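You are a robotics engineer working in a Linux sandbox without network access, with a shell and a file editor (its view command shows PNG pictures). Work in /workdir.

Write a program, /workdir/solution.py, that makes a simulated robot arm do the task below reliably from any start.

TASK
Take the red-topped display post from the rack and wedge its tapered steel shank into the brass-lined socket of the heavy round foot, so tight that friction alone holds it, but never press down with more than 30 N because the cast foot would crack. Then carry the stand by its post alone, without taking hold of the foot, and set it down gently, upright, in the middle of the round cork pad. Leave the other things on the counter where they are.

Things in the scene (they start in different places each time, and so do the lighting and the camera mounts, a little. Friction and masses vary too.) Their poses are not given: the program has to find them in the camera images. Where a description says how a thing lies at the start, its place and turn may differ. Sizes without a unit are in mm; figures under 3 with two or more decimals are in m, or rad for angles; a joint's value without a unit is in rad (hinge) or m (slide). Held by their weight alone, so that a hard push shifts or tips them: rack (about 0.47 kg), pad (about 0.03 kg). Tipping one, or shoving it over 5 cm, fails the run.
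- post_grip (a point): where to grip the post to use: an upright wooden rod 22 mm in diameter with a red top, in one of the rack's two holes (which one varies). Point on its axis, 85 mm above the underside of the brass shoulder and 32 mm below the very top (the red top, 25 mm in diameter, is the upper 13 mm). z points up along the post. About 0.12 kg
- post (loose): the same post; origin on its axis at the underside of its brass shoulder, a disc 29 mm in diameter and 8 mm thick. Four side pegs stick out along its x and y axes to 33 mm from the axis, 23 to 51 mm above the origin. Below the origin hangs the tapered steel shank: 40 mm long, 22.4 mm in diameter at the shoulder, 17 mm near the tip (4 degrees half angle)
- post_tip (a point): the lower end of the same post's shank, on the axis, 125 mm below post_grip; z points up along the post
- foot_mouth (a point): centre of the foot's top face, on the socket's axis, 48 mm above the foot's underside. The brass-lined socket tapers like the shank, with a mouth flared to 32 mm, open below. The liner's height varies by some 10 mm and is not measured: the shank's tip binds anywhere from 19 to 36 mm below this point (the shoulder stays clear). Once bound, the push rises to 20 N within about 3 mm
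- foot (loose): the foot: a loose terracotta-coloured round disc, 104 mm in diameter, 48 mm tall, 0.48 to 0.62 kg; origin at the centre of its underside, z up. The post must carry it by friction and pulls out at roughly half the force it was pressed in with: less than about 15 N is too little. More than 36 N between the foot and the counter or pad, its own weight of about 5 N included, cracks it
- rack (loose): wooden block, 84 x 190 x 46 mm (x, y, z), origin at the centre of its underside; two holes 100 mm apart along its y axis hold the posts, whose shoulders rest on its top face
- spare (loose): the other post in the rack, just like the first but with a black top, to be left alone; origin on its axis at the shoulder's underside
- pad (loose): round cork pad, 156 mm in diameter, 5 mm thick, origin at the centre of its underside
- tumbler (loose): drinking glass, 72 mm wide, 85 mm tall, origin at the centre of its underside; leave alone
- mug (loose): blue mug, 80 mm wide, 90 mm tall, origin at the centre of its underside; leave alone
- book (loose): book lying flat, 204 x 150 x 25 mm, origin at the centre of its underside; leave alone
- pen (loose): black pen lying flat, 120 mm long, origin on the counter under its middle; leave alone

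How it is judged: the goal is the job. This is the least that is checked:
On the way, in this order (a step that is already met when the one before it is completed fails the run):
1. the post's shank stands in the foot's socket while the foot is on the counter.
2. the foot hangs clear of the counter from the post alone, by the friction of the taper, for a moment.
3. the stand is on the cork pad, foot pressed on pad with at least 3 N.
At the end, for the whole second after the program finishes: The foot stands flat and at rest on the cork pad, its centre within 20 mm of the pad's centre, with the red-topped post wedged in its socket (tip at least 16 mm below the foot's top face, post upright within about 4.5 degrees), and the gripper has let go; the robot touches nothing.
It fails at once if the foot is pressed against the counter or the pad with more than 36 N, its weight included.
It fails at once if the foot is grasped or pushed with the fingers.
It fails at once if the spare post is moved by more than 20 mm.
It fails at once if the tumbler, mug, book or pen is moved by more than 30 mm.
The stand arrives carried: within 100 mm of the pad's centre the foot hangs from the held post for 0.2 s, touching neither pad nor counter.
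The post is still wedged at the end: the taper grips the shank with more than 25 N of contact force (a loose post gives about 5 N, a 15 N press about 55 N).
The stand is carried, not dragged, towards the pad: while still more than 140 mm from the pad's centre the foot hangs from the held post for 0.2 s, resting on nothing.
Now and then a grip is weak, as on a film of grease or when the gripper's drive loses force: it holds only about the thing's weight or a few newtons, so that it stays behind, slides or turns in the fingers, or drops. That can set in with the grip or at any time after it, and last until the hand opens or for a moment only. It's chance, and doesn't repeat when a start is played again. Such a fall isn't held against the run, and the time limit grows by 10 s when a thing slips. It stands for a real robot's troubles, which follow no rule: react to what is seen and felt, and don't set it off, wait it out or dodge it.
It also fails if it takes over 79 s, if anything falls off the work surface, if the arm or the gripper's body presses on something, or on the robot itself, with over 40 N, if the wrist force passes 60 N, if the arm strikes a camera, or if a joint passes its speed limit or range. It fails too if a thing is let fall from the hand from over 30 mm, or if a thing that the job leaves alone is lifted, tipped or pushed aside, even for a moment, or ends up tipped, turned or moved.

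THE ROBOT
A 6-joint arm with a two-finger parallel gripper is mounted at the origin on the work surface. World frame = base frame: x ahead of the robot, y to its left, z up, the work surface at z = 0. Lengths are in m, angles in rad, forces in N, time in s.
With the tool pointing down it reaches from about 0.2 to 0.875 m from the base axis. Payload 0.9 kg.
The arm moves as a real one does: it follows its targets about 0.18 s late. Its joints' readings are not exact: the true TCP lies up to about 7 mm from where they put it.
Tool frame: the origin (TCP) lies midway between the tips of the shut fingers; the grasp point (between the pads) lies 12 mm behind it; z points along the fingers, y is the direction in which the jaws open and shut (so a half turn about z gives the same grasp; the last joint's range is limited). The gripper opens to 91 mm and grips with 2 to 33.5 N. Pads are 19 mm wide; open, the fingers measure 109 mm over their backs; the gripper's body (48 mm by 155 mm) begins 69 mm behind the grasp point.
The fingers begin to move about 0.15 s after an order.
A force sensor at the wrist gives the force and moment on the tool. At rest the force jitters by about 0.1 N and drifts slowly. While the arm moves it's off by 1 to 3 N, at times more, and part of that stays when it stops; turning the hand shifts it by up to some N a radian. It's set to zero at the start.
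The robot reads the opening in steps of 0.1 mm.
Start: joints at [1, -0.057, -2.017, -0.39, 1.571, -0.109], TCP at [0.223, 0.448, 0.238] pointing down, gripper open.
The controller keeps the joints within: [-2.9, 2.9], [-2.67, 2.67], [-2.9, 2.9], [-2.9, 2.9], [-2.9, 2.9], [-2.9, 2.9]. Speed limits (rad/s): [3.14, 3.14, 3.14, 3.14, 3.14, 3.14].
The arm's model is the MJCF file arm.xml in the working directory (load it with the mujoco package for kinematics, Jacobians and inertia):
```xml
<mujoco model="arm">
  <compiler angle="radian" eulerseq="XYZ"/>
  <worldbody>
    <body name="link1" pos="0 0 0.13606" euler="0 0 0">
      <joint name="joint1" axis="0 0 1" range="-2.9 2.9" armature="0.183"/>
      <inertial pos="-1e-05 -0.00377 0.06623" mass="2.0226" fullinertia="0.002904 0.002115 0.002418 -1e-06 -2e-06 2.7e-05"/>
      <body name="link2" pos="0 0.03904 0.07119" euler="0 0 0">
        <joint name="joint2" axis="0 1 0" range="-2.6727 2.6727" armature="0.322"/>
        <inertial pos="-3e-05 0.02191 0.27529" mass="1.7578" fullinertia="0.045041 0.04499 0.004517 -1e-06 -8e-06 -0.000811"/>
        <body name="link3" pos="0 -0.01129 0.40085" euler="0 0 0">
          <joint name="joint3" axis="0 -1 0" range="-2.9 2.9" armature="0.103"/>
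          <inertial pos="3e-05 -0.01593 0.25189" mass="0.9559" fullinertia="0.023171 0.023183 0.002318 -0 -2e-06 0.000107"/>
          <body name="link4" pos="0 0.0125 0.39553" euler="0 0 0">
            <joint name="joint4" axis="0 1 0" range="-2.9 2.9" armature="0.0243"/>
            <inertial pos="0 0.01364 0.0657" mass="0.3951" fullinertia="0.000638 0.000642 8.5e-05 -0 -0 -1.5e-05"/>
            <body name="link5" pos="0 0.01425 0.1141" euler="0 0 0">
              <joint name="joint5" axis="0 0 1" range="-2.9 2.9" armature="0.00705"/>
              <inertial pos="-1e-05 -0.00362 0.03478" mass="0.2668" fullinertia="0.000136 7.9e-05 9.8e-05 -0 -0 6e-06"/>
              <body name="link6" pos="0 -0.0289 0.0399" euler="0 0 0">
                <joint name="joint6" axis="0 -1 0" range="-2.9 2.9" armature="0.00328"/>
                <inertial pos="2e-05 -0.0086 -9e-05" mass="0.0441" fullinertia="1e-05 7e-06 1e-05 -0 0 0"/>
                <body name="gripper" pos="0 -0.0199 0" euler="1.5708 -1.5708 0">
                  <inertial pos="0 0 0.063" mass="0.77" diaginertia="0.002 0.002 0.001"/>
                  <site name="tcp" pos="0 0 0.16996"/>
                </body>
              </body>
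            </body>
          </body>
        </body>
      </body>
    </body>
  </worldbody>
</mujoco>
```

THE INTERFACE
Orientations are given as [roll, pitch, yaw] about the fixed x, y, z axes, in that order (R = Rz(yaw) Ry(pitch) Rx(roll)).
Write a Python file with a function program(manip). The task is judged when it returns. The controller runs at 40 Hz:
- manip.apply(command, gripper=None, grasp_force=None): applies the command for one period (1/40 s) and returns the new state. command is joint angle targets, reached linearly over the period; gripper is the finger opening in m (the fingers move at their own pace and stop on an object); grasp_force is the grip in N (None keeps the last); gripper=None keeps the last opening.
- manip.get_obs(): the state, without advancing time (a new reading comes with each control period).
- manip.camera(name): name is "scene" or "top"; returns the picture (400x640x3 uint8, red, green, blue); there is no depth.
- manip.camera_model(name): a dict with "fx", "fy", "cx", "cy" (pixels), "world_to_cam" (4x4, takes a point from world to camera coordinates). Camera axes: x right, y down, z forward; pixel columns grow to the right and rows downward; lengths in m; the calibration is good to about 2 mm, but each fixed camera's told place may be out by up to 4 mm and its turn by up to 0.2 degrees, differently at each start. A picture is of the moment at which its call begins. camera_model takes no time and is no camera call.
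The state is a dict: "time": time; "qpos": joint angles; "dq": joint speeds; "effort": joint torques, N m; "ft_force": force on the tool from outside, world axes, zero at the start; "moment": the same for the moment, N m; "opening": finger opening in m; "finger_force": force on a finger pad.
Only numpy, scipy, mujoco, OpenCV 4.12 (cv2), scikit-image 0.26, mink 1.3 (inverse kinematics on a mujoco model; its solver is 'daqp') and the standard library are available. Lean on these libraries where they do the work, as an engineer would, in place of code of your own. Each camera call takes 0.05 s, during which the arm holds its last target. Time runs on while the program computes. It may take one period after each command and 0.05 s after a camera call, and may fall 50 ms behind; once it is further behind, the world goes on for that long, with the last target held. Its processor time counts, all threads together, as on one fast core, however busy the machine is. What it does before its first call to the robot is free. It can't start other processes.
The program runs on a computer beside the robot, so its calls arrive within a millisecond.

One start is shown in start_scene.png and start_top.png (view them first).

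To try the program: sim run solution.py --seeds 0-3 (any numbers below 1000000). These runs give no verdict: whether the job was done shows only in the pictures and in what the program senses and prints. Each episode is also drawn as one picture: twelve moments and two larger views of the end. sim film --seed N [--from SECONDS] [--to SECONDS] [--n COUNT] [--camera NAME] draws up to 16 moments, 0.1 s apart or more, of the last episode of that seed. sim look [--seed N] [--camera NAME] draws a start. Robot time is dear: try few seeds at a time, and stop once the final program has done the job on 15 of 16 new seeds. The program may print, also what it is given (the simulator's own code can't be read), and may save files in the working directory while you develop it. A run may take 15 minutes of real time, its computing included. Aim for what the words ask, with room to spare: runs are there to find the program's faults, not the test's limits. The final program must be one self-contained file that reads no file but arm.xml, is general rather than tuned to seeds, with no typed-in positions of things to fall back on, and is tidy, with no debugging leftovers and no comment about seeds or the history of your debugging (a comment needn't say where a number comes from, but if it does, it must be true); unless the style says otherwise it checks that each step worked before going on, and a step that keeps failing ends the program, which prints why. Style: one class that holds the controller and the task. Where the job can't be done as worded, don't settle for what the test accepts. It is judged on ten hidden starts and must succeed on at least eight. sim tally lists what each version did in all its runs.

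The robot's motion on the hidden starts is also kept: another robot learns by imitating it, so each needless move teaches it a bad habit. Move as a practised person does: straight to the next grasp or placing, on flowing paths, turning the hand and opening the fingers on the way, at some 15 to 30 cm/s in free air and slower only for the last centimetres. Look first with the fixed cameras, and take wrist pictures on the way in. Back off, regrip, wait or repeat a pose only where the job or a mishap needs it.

View /workdir/start_scene.png

View /workdir/start_top.png

```bash
cd /workdir; ls -la; cat arm.xml | head -5; sim --help; sim run --help; sim look --help; sim film --help; nproc
```

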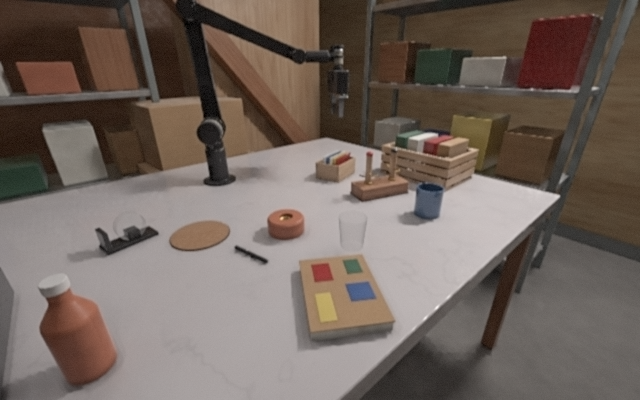

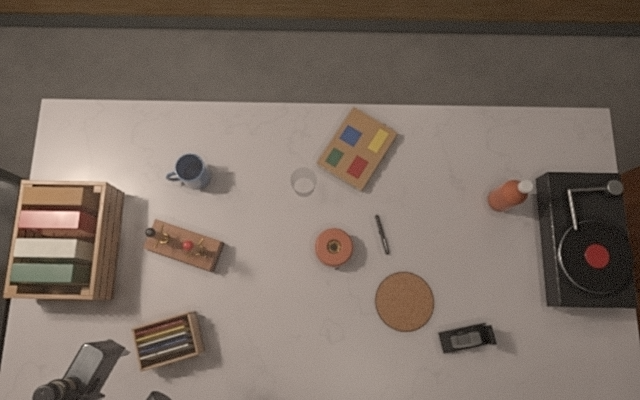

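```text
total 700
drwxr-xr-x  3 agent agent   4096 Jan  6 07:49 .
drwxr-xr-x 23 root  root    4096 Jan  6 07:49 ..
-rw-r--r--  1 agent agent   2070 Jan  1  1970 arm.xml
drwxr-xr-x  2 agent agent   4096 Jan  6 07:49 pics
-rw-r--r--  1 agent agent 332265 Jan  1  1970 start_scene.png
-rw-r--r--  1 agent agent 363689 Jan  1  1970 start_top.png
<mujoco model="arm">
  <compiler angle="radian" eulerseq="XYZ"/>
  <worldbody>
    <body name="link1" pos="0 0 0.13606" euler="0 0 0">
      <joint name="joint1" axis="0 0 1" range="-2.9 2.9" armature="0.183"/>
usage: sim [-h] {run,look,film,tally} ...

positional arguments:
  {run,look,film,tally}

options:
  -h, --help            show this help message and exit
usage: sim run [-h] [--seeds SEEDS] [--film] program

positional arguments:
  program

options:
  -h, --help     show this help message and exit
  --seeds SEEDS
  --film
usage: sim look [-h] [--seed SEED] [--camera CAMERA]

options:
  -h, --help       show this help message and exit
  --seed SEED
  --camera CAMERA
usage: sim film [-h] [--seed SEED] [--from START] [--to STOP] [--n N]
                [--camera CAMERA]

options:
  -h, --help       show this help message and exit
  --seed SEED
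  --from START
  --to STOP
  --n N
  --camera CAMERA
4
```

```bash
cd /workdir; mkdir -p data; cat > grab.py <<'E'
import numpy as np, pickle, os, time
def program(manip):
    d={}
    for n in ("scene","top"):
        d[n]=[manip.camera(n) for _ in range(3)]; d[n+"_m"]=manip.camera_model(n)
    d["obs"]=manip.get_obs()
    k=len([f for f in os.listdir("data") if f.startswith("g")])
    pickle.dump(d,open(f"data/g{k}.pkl","wb"))
    print(k,d["scene_m"],d["top_m"],d["obs"])
E
time sim run grab.py --seeds 0-0; ls data pics; sim tally
```

```text
seed 0: ran (1.6 s)
  peaks (forces smoothed over 0.04 s; joint_speed as a share of its limit): {'wrist_N': 0.01, 'joint_speed': 0.0}
  printed:
    0 {'fx': 297.18891063912486, 'fy': 297.18891063912486, 'cx': 317.4528655339712, 'cy': 199.93248157888956, 'world_to_cam': array([[ 0.65820749,  0.75281778,  0.00531877, -0.4104651 ],
           [ 0.32659672, -0.27917193, -0.90299369, -0.10777196],
           [-0.67830486,  0.59609431, -0.42962088,  1.2346088 ],
           [ 0.        ,  0.        ,  0.        ,  1.        ]])} {'fx': 449.64872573997627, 'fy': 449.64872573997627, 'cx': 312.2762772458937, 'cy': 205.26600719659123, 'world_to_cam': array([[ 0.02387527, -0.999708  ,  0.00372666,  0.00681664],
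           [-0.97789487, -0.02412858, -0.20770036,  0.61710706],
           [ 0.20772963,  0.00131462, -0.9781854 ,  1.12781099],
           [ 0.        ,  0.        ,  0.        ,  1.        ]])} {'time': 0.3, 'qpos': array([ 0.99999742, -0.05489106, -2.01740931, -0.38683154,  1.56932334,
           -0.10922899]), 'dq': array([-0.00044828,  0.00010028,  0.00086825,  0.00063147, -0.00030462,
           -0.00066344]), 'effort': array([-1.12751194e-02, -8.44310242e+00,  1.04101916e+01, -1.93784864e+00,
            1.94370216e-02, -3.24687907e-03]), 'ft_force': array([-0.04855146, -0.03518603, -0.01898526]), 'moment': array([ 0.00672292, -0.00019467,  0.00129842]), 'finger_force': 0.0, 'opening': 0.09119999999999999}
1 run
data:
g0.pkl

pics:
version 1, grab.py: 1 runs, on seeds 0; peak wrist force 0 N, highest fall 0 mm, largest shift of a thing to be left alone 0 mm
The program as it stands hasn't run.

real	0m5.150s
user	0m0.027s
sys	0m0.000s
```

```bash
cd /workdir; sed -i 's/    print(k.*/    print(k)/' grab.py; sim run grab.py --seeds 1-11 | grep -c ran; cat > mont.py <<'E'
import pickle,cv2,numpy as np
D=[pickle.load(open(f"data/g{k}.pkl","rb")) for k in range(12)]
for n in("top","scene"):
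    ims=[d[n][0] for d in D]
    cv2.imwrite(f"m_{n}.png",np.vstack([np.hstack(ims[i:i+3]) for i in range(0,12,3)])[...,::-1])
for d in D:
  print([np.linalg.inv(d[n+"_m"]["world_to_cam"])[:3,3].round(3) for n in("top","scene")],[round(d[n+"_m"]["fx"]) for n in("top","scene")])
E
python3 mont.py
```

View /workdir/m_top.png

View /workdir/m_scene.png

```text
11
[array([0.369, 0.02 , 1.231]), array([ 1.143, -0.457,  0.435])] [450, 297]
[array([0.396, 0.009, 1.247]), array([ 1.132, -0.433,  0.432])] [450, 297]
[array([0.367, 0.012, 1.214]), array([ 1.116, -0.432,  0.432])] [450, 297]
[array([0.371, 0.04 , 1.215]), array([ 1.126, -0.437,  0.438])] [450, 297]
[array([0.387, 0.011, 1.239]), array([ 1.156, -0.442,  0.425])] [450, 297]
[array([0.374, 0.02 , 1.247]), array([ 1.154, -0.437,  0.433])] [450, 297]
[array([0.366, 0.024, 1.212]), array([ 1.144, -0.431,  0.441])] [450, 297]
[array([0.356, 0.02 , 1.223]), array([ 1.119, -0.452,  0.412])] [450, 297]
[array([0.37 , 0.035, 1.248]), array([ 1.141, -0.419,  0.431])] [450, 297]
[array([0.383, 0.014, 1.231]), array([ 1.115, -0.438,  0.44 ])] [450, 297]
[array([0.366, 0.014, 1.235]), array([ 1.154, -0.446,  0.413])] [450, 297]
[array([0.382, 0.021, 1.248]), array([ 1.125, -0.443,  0.445])] [450, 297]
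```

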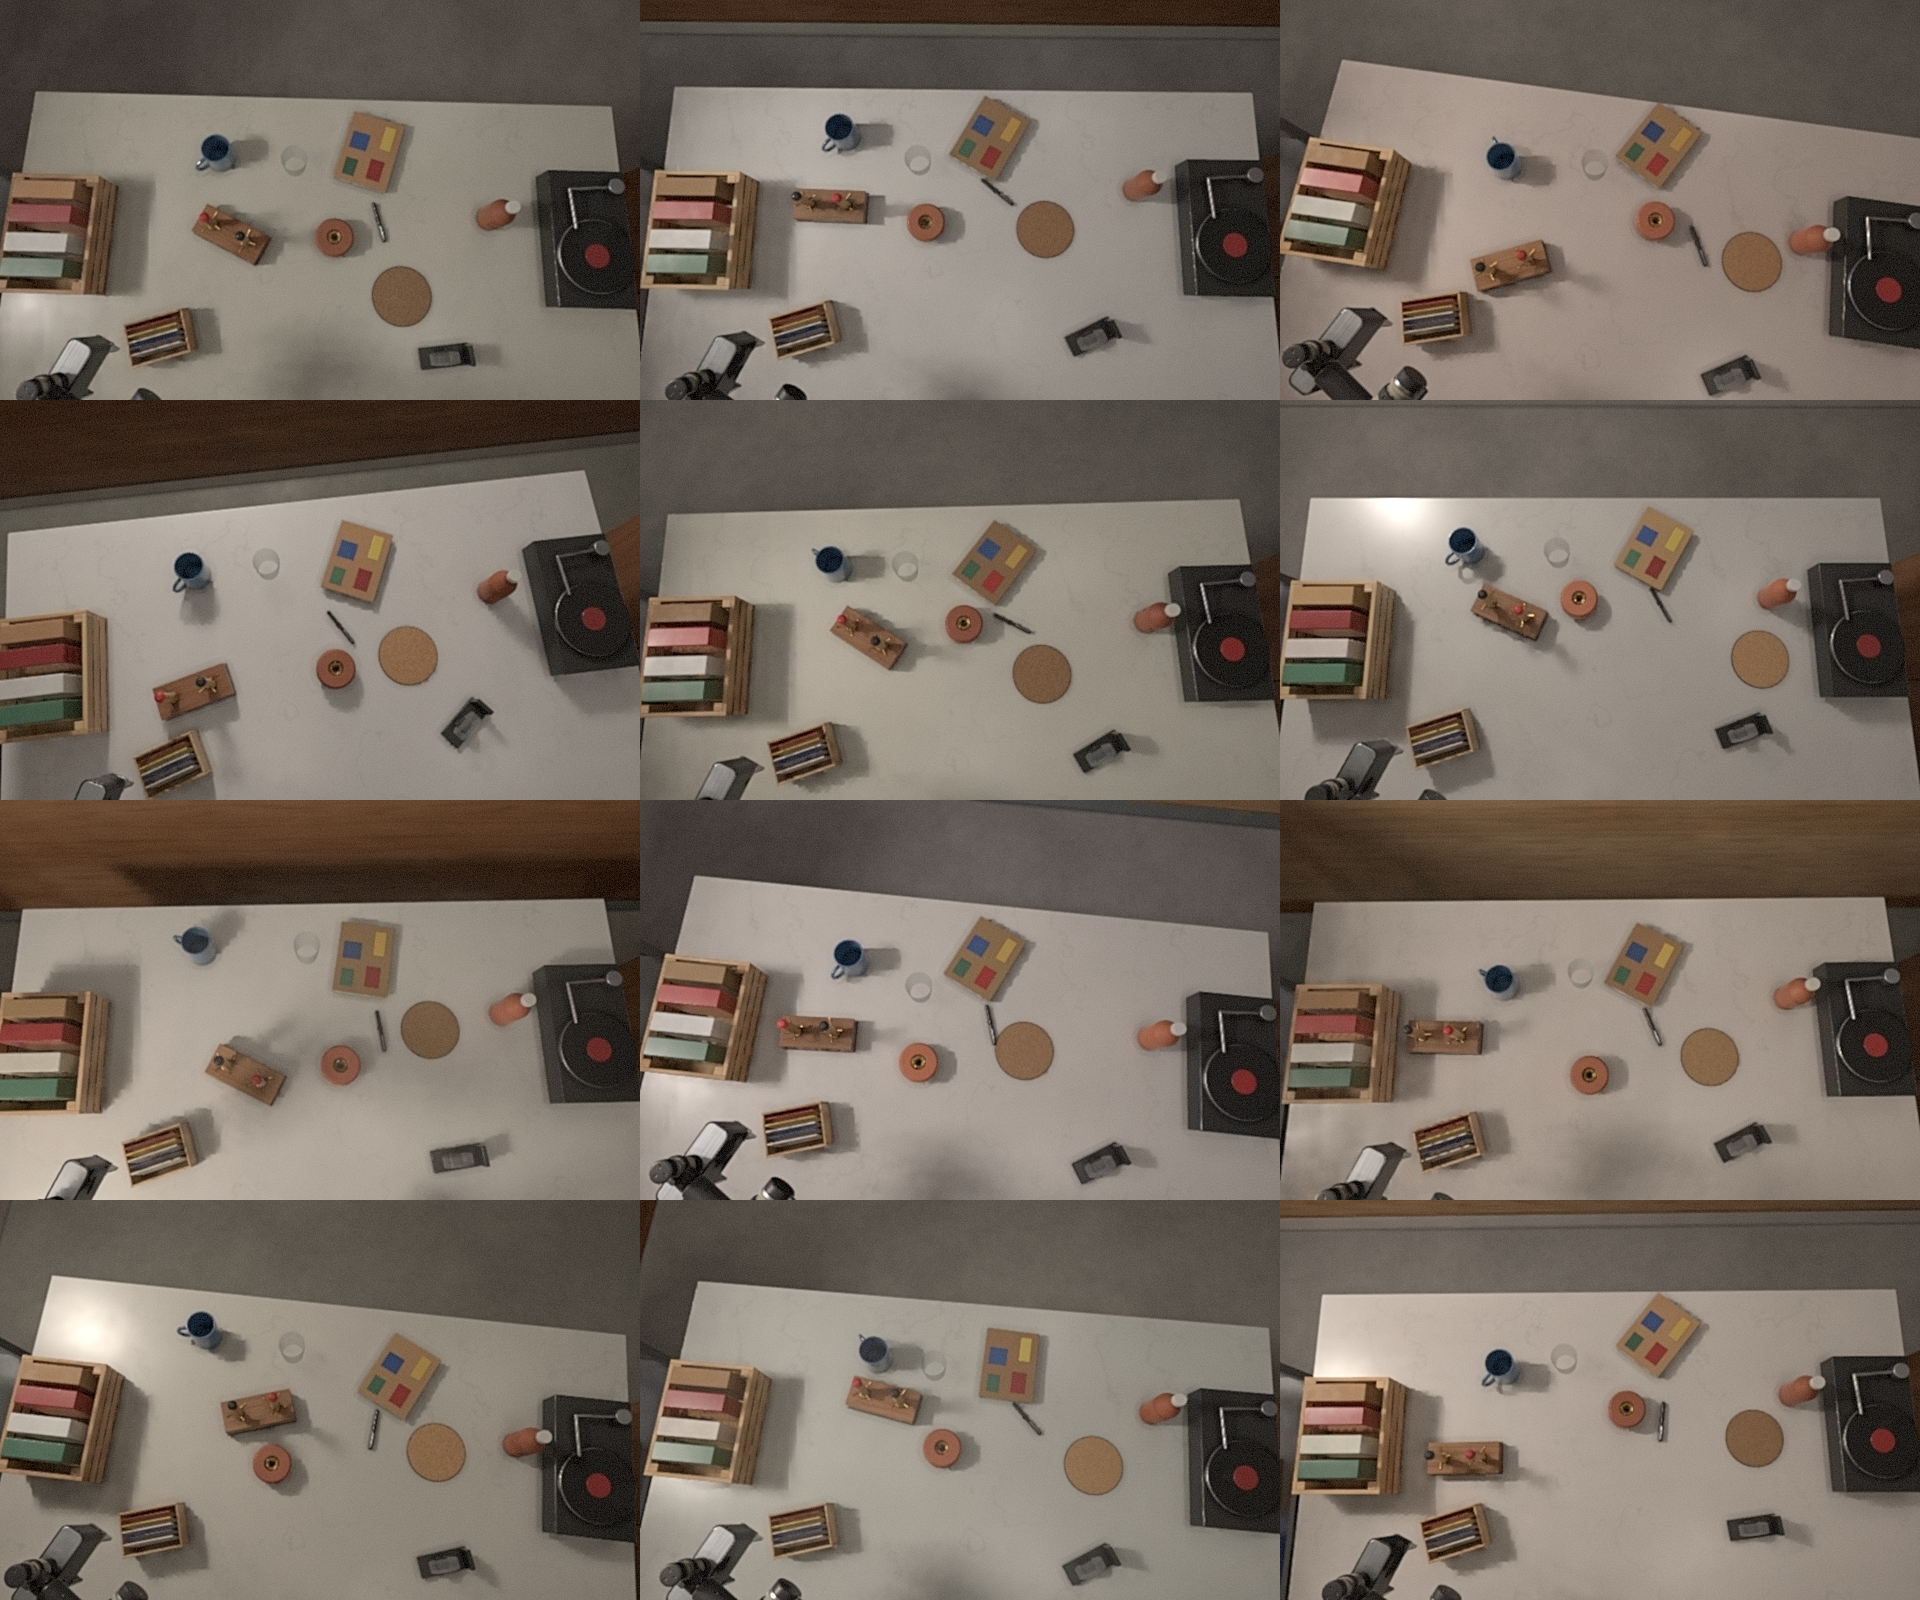

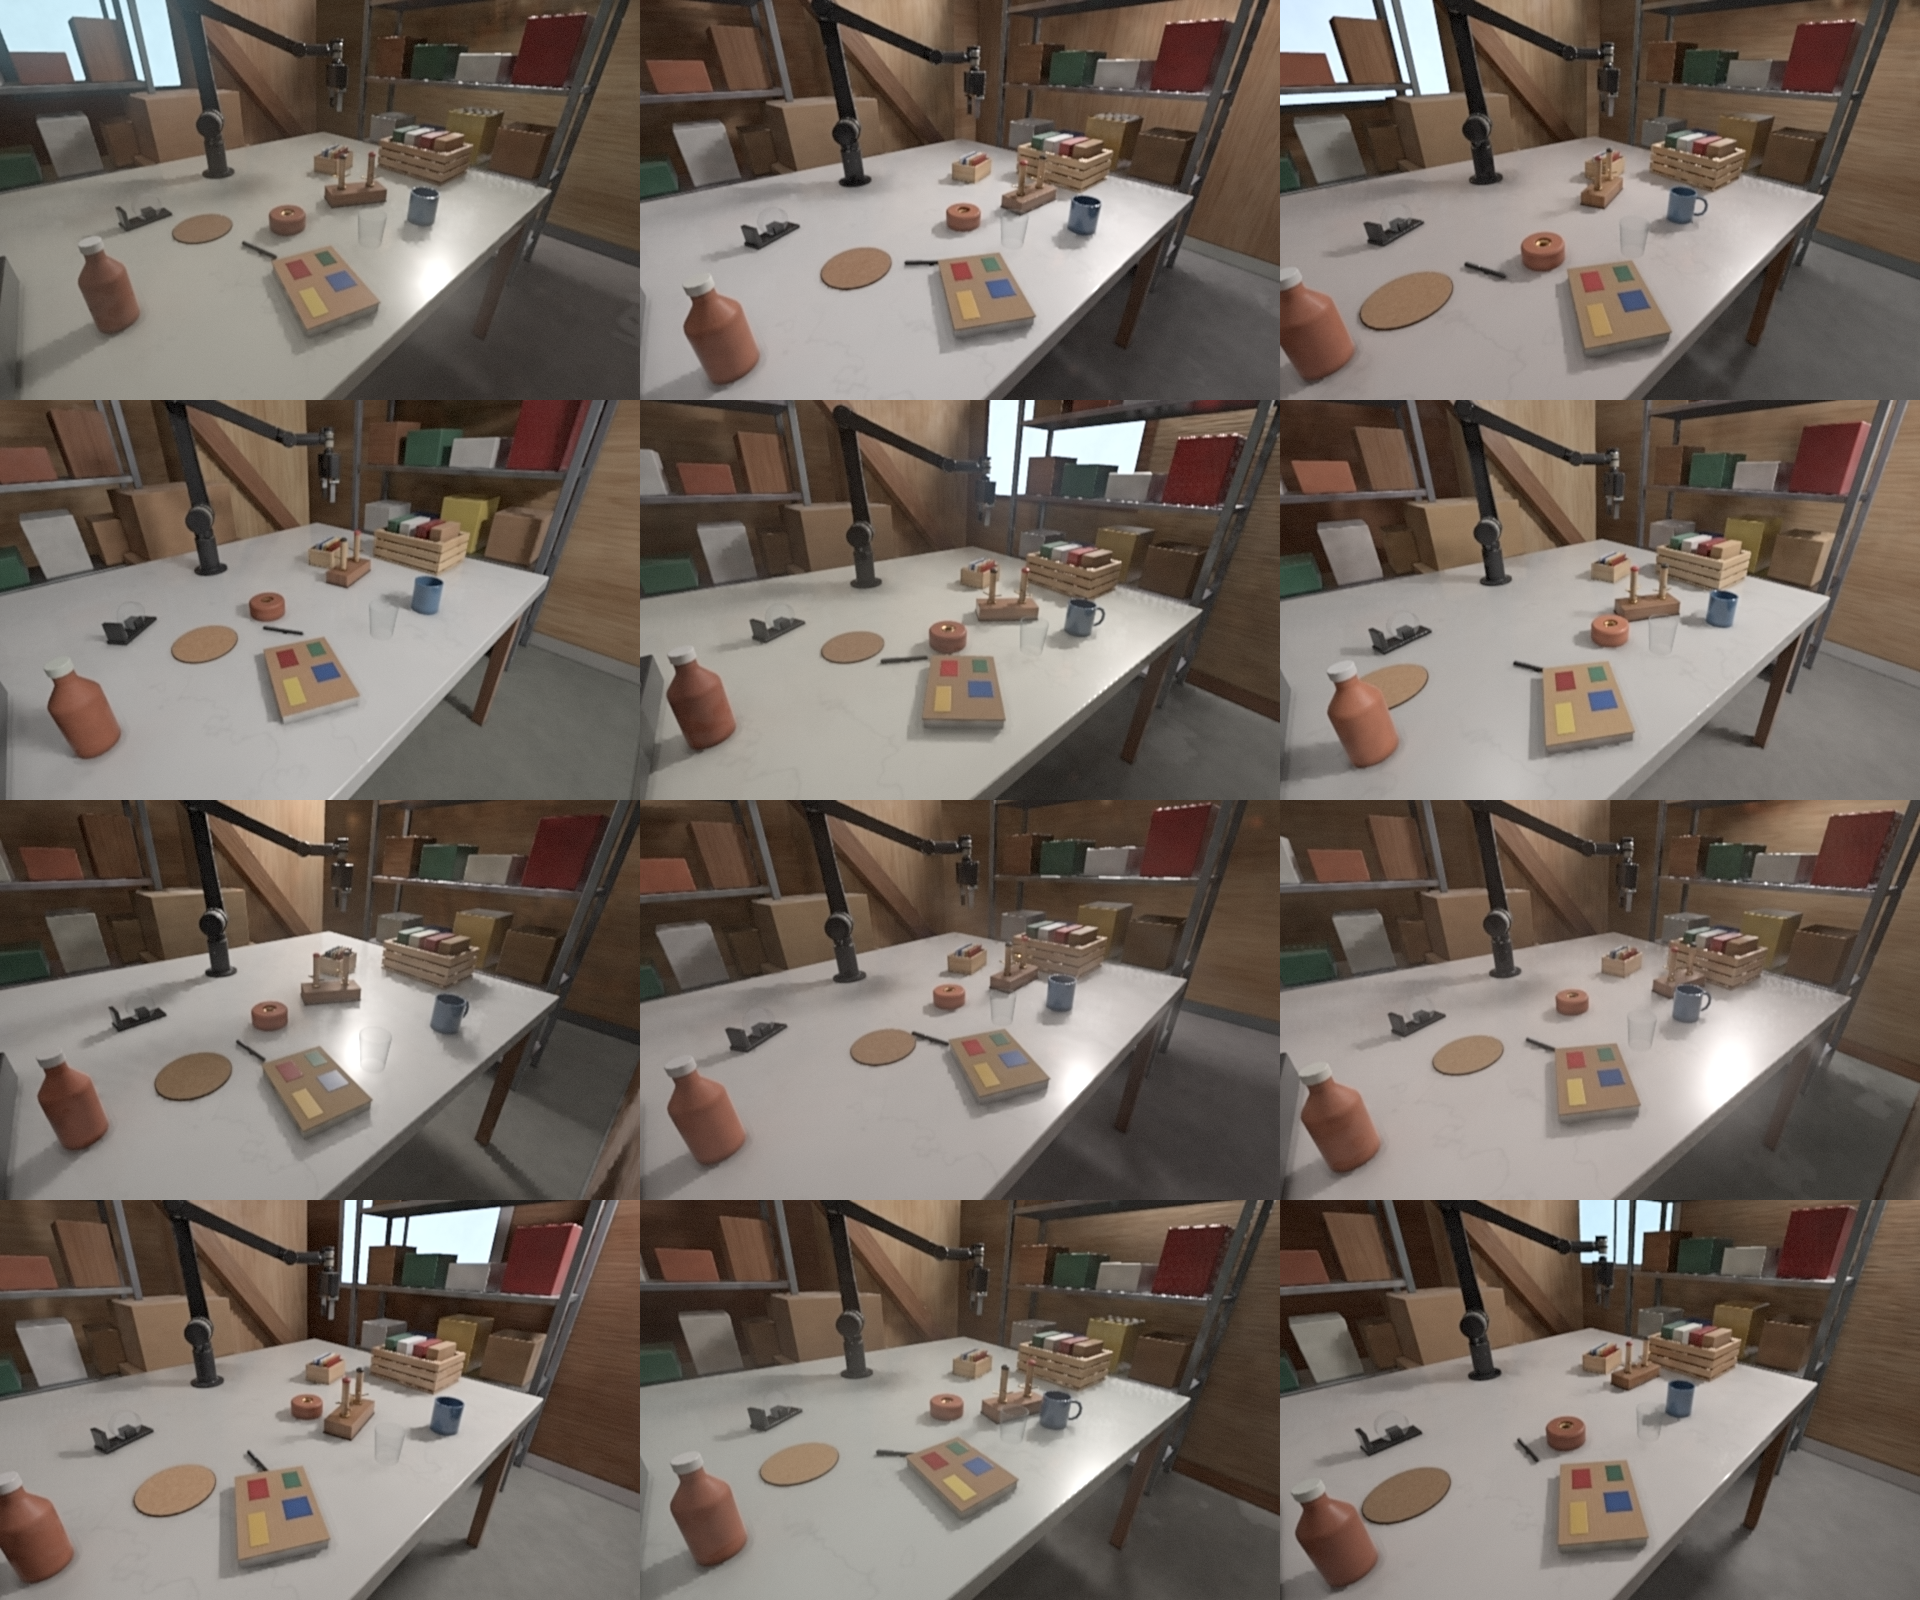

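```bash
cd /workdir; cat > zoom.py <<'E'
import pickle,cv2,numpy as np
D=[pickle.load(open(f"data/g{k}.pkl","rb")) for k in range(12)]
R=[(230,235),(190,205),(230,265),(193,290),(228,238),(230,212),(245,272),(178,232),(165,237),(258,212),(243,200),(185,258)]
F=[(334,237),(285,222),(375,221),(336,268),(324,223),(300,200),(340,265),(278,262),(309,274),(272,263),(302,247),(347,209)]
ims=[]
for d,r,f in zip(D,R,F):
    im=d["top"][0]
    a=im[r[1]-35:r[1]+35,r[0]-50:r[0]+50]; b=im[f[1]-35:f[1]+35,f[0]-25:f[0]+25]
    ims.append(cv2.resize(np.hstack([a,b]),None,fx=4,fy=4,interpolation=cv2.INTER_CUBIC))
cv2.imwrite("z.png",np.vstack([np.hstack(ims[i:i+3]) for i in range(0,12,3)])[...,::-1])
print([ (np.std(d["top"][0].astype(float)-d["top"][1])/1.414).round(1) for d in D])
E
python3 zoom.py
```

View /workdir/z.png

```text
[np.float64(3.5), np.float64(3.5), np.float64(3.3), np.float64(3.8), np.float64(3.4), np.float64(3.3), np.float64(3.6), np.float64(3.2), np.float64(3.4), np.float64(3.4), np.float64(3.2), np.float64(3.2)]
```

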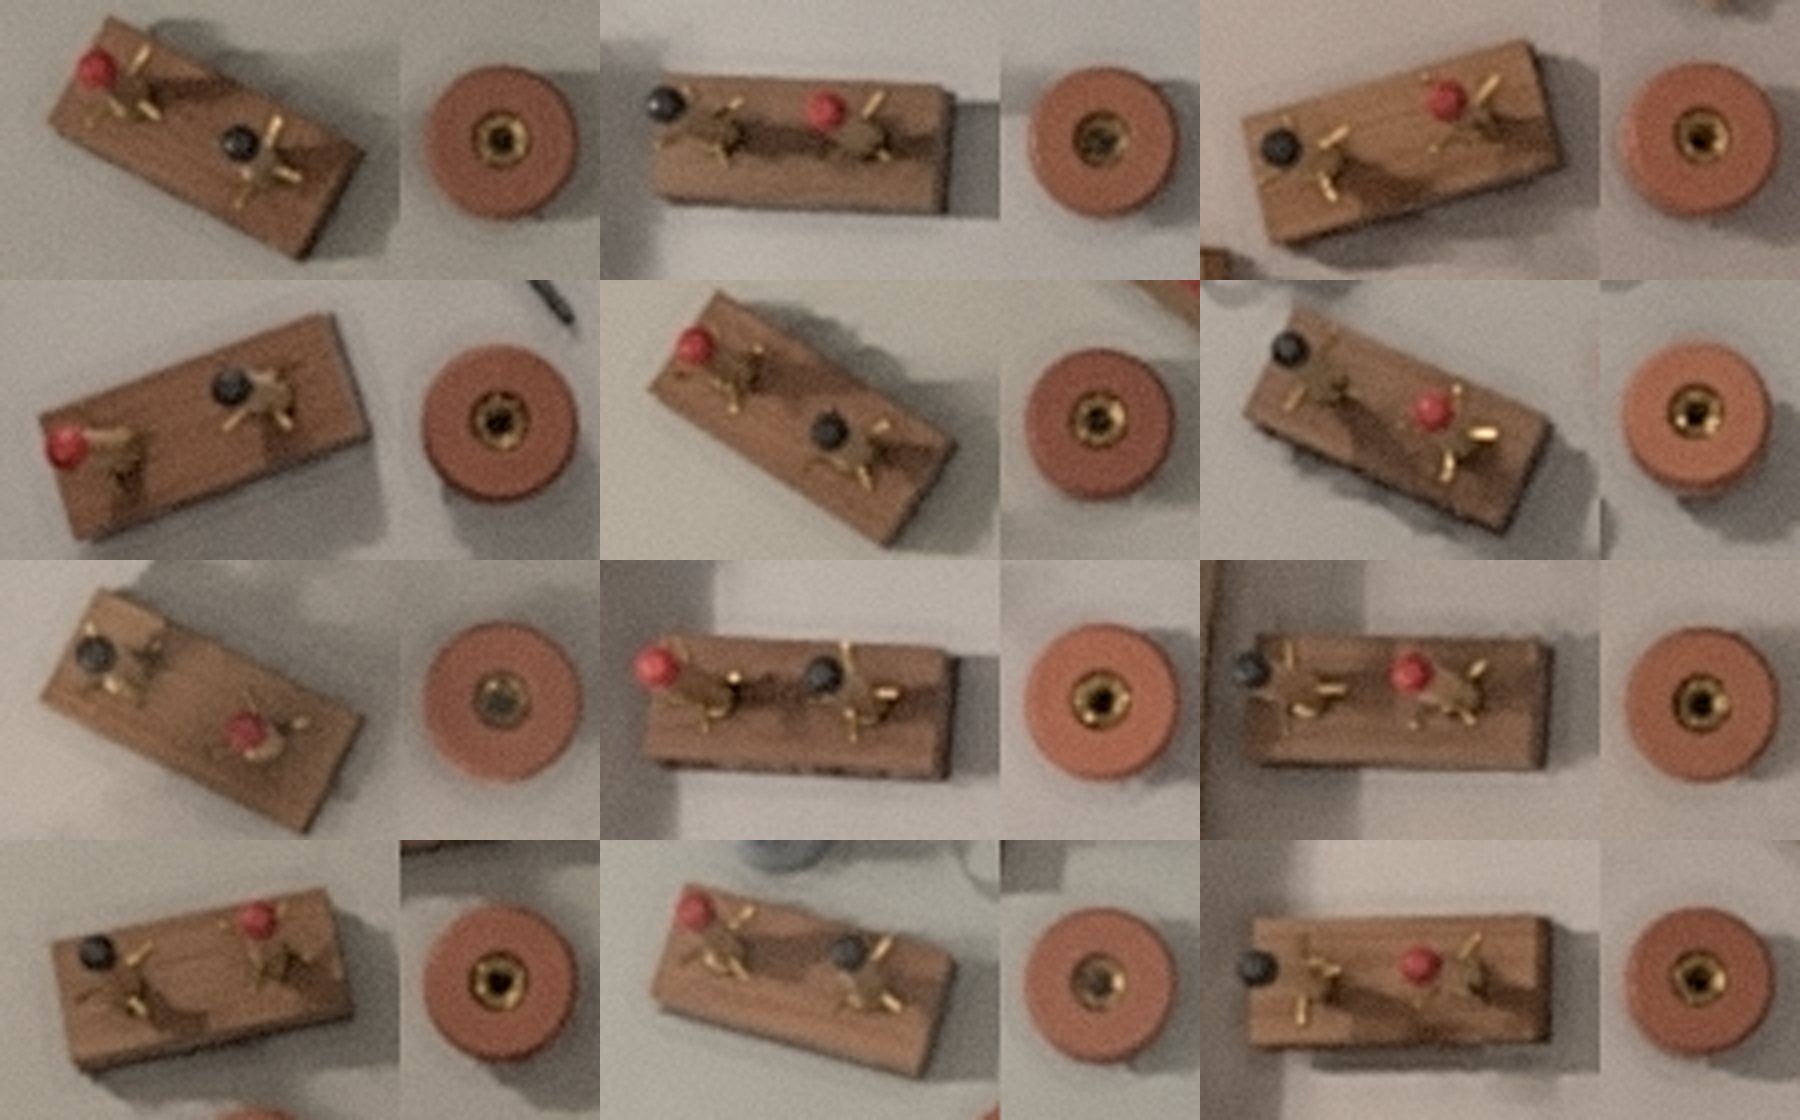

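```bash
cd /workdir; cat > vis.py <<'E'
import numpy as np, cv2
from scipy.optimize import least_squares
from scipy import ndimage
def project(m,p):
    c=np.asarray(p)@m["world_to_cam"][:3,:3].T+m["world_to_cam"][:3,3]
    return np.stack([m["fx"]*c[...,0]/c[...,2]+m["cx"],m["fy"]*c[...,1]/c[...,2]+m["cy"]],-1)
def eye(m): return np.linalg.inv(m["world_to_cam"])[:3,3]
def onplane(m,uv,z):
    uv=np.asarray(uv,float)
    d=np.stack([(uv[...,0]-m["cx"])/m["fx"],(uv[...,1]-m["cy"])/m["fy"],np.ones(uv.shape[:-1])],-1)@m["world_to_cam"][:3,:3]
    e=eye(m); return e+d*((z-e[2])/d[...,2])[...,None]
E
cat > t1.py <<'E'
import pickle,cv2,numpy as np,mujoco
from vis import *
D=[pickle.load(open(f"data/g{k}.pkl","rb")) for k in range(12)]
F=[(334,237),(285,222),(375,221),(336,268),(324,223),(300,200),(340,265),(278,262),(309,274),(272,263),(302,247),(347,209)]
P=[(401,296),(405,229),(471,261),(408,255),(402,273),(480,259),(430,229),(384,250),(429,256),(436,252),(453,265),(474,238)]
C=[(204,217),(196,199),(241,255),(160,296),(202,220),(238,209),(256,280),(142,224),(168,230),(273,197),(217,183),(190,254)]
ims=[];ims2=[]
for d,f,p,c in zip(D,F,P,C):
    im=cv2.GaussianBlur(np.mean(d["top"],0),(0,0),.8); m=d["top_m"]
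    g=lambda u,v:im[v,u].round().astype(int)
    print(onplane(m,f,.048)[:2].round(2),onplane(m,p,.005)[:2].round(2),onplane(m,c,.157)[:2].round(2),g(f[0]+12,f[1]),g(*p),g(*c),g(300,330))
    L=np.log(im+5); w=np.median(L[150:350,150:500].reshape(-1,3),0); L=L-w
    ims.append(np.clip((L[...,0]-L[...,1])*255,0,255)); ims2.append(np.clip((L[...,0]-L[...,2])*255,0,255))
cv2.imwrite("z.png",np.vstack([np.hstack([ims[i],ims2[i]]) for i in (0,6,10)]))
M=mujoco.MjModel.from_xml_path("arm.xml");dd=mujoco.MjData(M);dd.qpos[:]=D[0]["obs"]["qpos"];mujoco.mj_forward(M,dd);print(dd.site_xpos,dd.site_xmat.reshape(3,3))
for d in D: print(d["obs"]["qpos"].round(4))
E
python3 t1.py
```

View /workdir/z.png

```text
[ 0.54 -0.04] [ 0.39 -0.22] [0.56 0.28] [117  74  57] [112  85  62] [139  56  52] [138 131 119]
[0.55 0.09] [ 0.54 -0.24] [0.59 0.3 ] [134  84  64] [116  86  63] [147  66  61] [163 155 147]
[ 0.6  -0.12] [ 0.53 -0.39] [0.45 0.19] [136  81  60] [127  92  65] [144  63  57] [158 142 130]
[ 0.45 -0.03] [ 0.47 -0.23] [0.43 0.39] [123  75  57] [136 101  72] [145  59  54] [163 155 146]
[ 0.59 -0.02] [ 0.45 -0.23] [0.59 0.28] [123  75  59] [116  87  63] [142  58  53] [164 156 142]
[0.63 0.05] [ 0.47 -0.45] [0.59 0.2 ] [154  97  73] [135 102  74] [160  72  67] [152 143 134]
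[ 0.48 -0.06] [ 0.58 -0.31] [0.44 0.15] [132  85  67] [112  87  63] [123  59  53] [174 164 151]
[0.47 0.11] [ 0.53 -0.17] [0.51 0.44] [161  98  75] [131  99  73] [182  84  80] [164 154 146]
[0.43 0.04] [ 0.48 -0.3 ] [0.54 0.38] [143  90  67] [134 103  74] [154  67  61] [151 138 126]
[0.47 0.12] [ 0.55 -0.31] [0.62 0.13] [130  80  61] [134 101  71] [127  58  52] [147 138 126]
[0.51 0.07] [ 0.5  -0.34] [0.64 0.29] [146  94  75] [137 107  77] [148  77  71] [164 158 147]
[ 0.59 -0.05] [ 0.51 -0.4 ] [0.46 0.34] [130  79  60] [118  89  63] [145  69  64] [168 155 143]
[[0.22267497 0.44706756 0.23698037]] [[ 4.45350829e-01  8.95355048e-01 -1.40609983e-03]
 [ 8.95342069e-01 -4.45352083e-01 -4.90931320e-03]
 [-5.02178785e-03  9.27426375e-04 -9.99986961e-01]]
[ 1.     -0.0549 -2.0174 -0.3868  1.5693 -0.1092]
[ 1.     -0.0549 -2.0174 -0.3868  1.5693 -0.1092]
[ 1.     -0.0549 -2.0174 -0.3868  1.5693 -0.1092]
[ 1.     -0.0549 -2.0174 -0.3868  1.5693 -0.1092]
[ 1.     -0.0549 -2.0174 -0.3868  1.5693 -0.1092]
[ 1.     -0.0549 -2.0174 -0.3868  1.5693 -0.1092]
[ 1.     -0.0549 -2.0174 -0.3868  1.5693 -0.1092]
[ 1.     -0.0549 -2.0174 -0.3868  1.5693 -0.1092]
[ 1.     -0.0549 -2.0174 -0.3868  1.5693 -0.1092]
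[ 1.     -0.0549 -2.0174 -0.3868  1.5693 -0.1092]
[ 1.     -0.0549 -2.0174 -0.3868  1.5693 -0.1092]
[ 1.     -0.0549 -2.0174 -0.3868  1.5693 -0.1092]
[ WARN:0@0.534] global loadsave.cpp:1063 imwrite_ Unsupported depth image for selected encoder is fallbacked to CV_8U.
```

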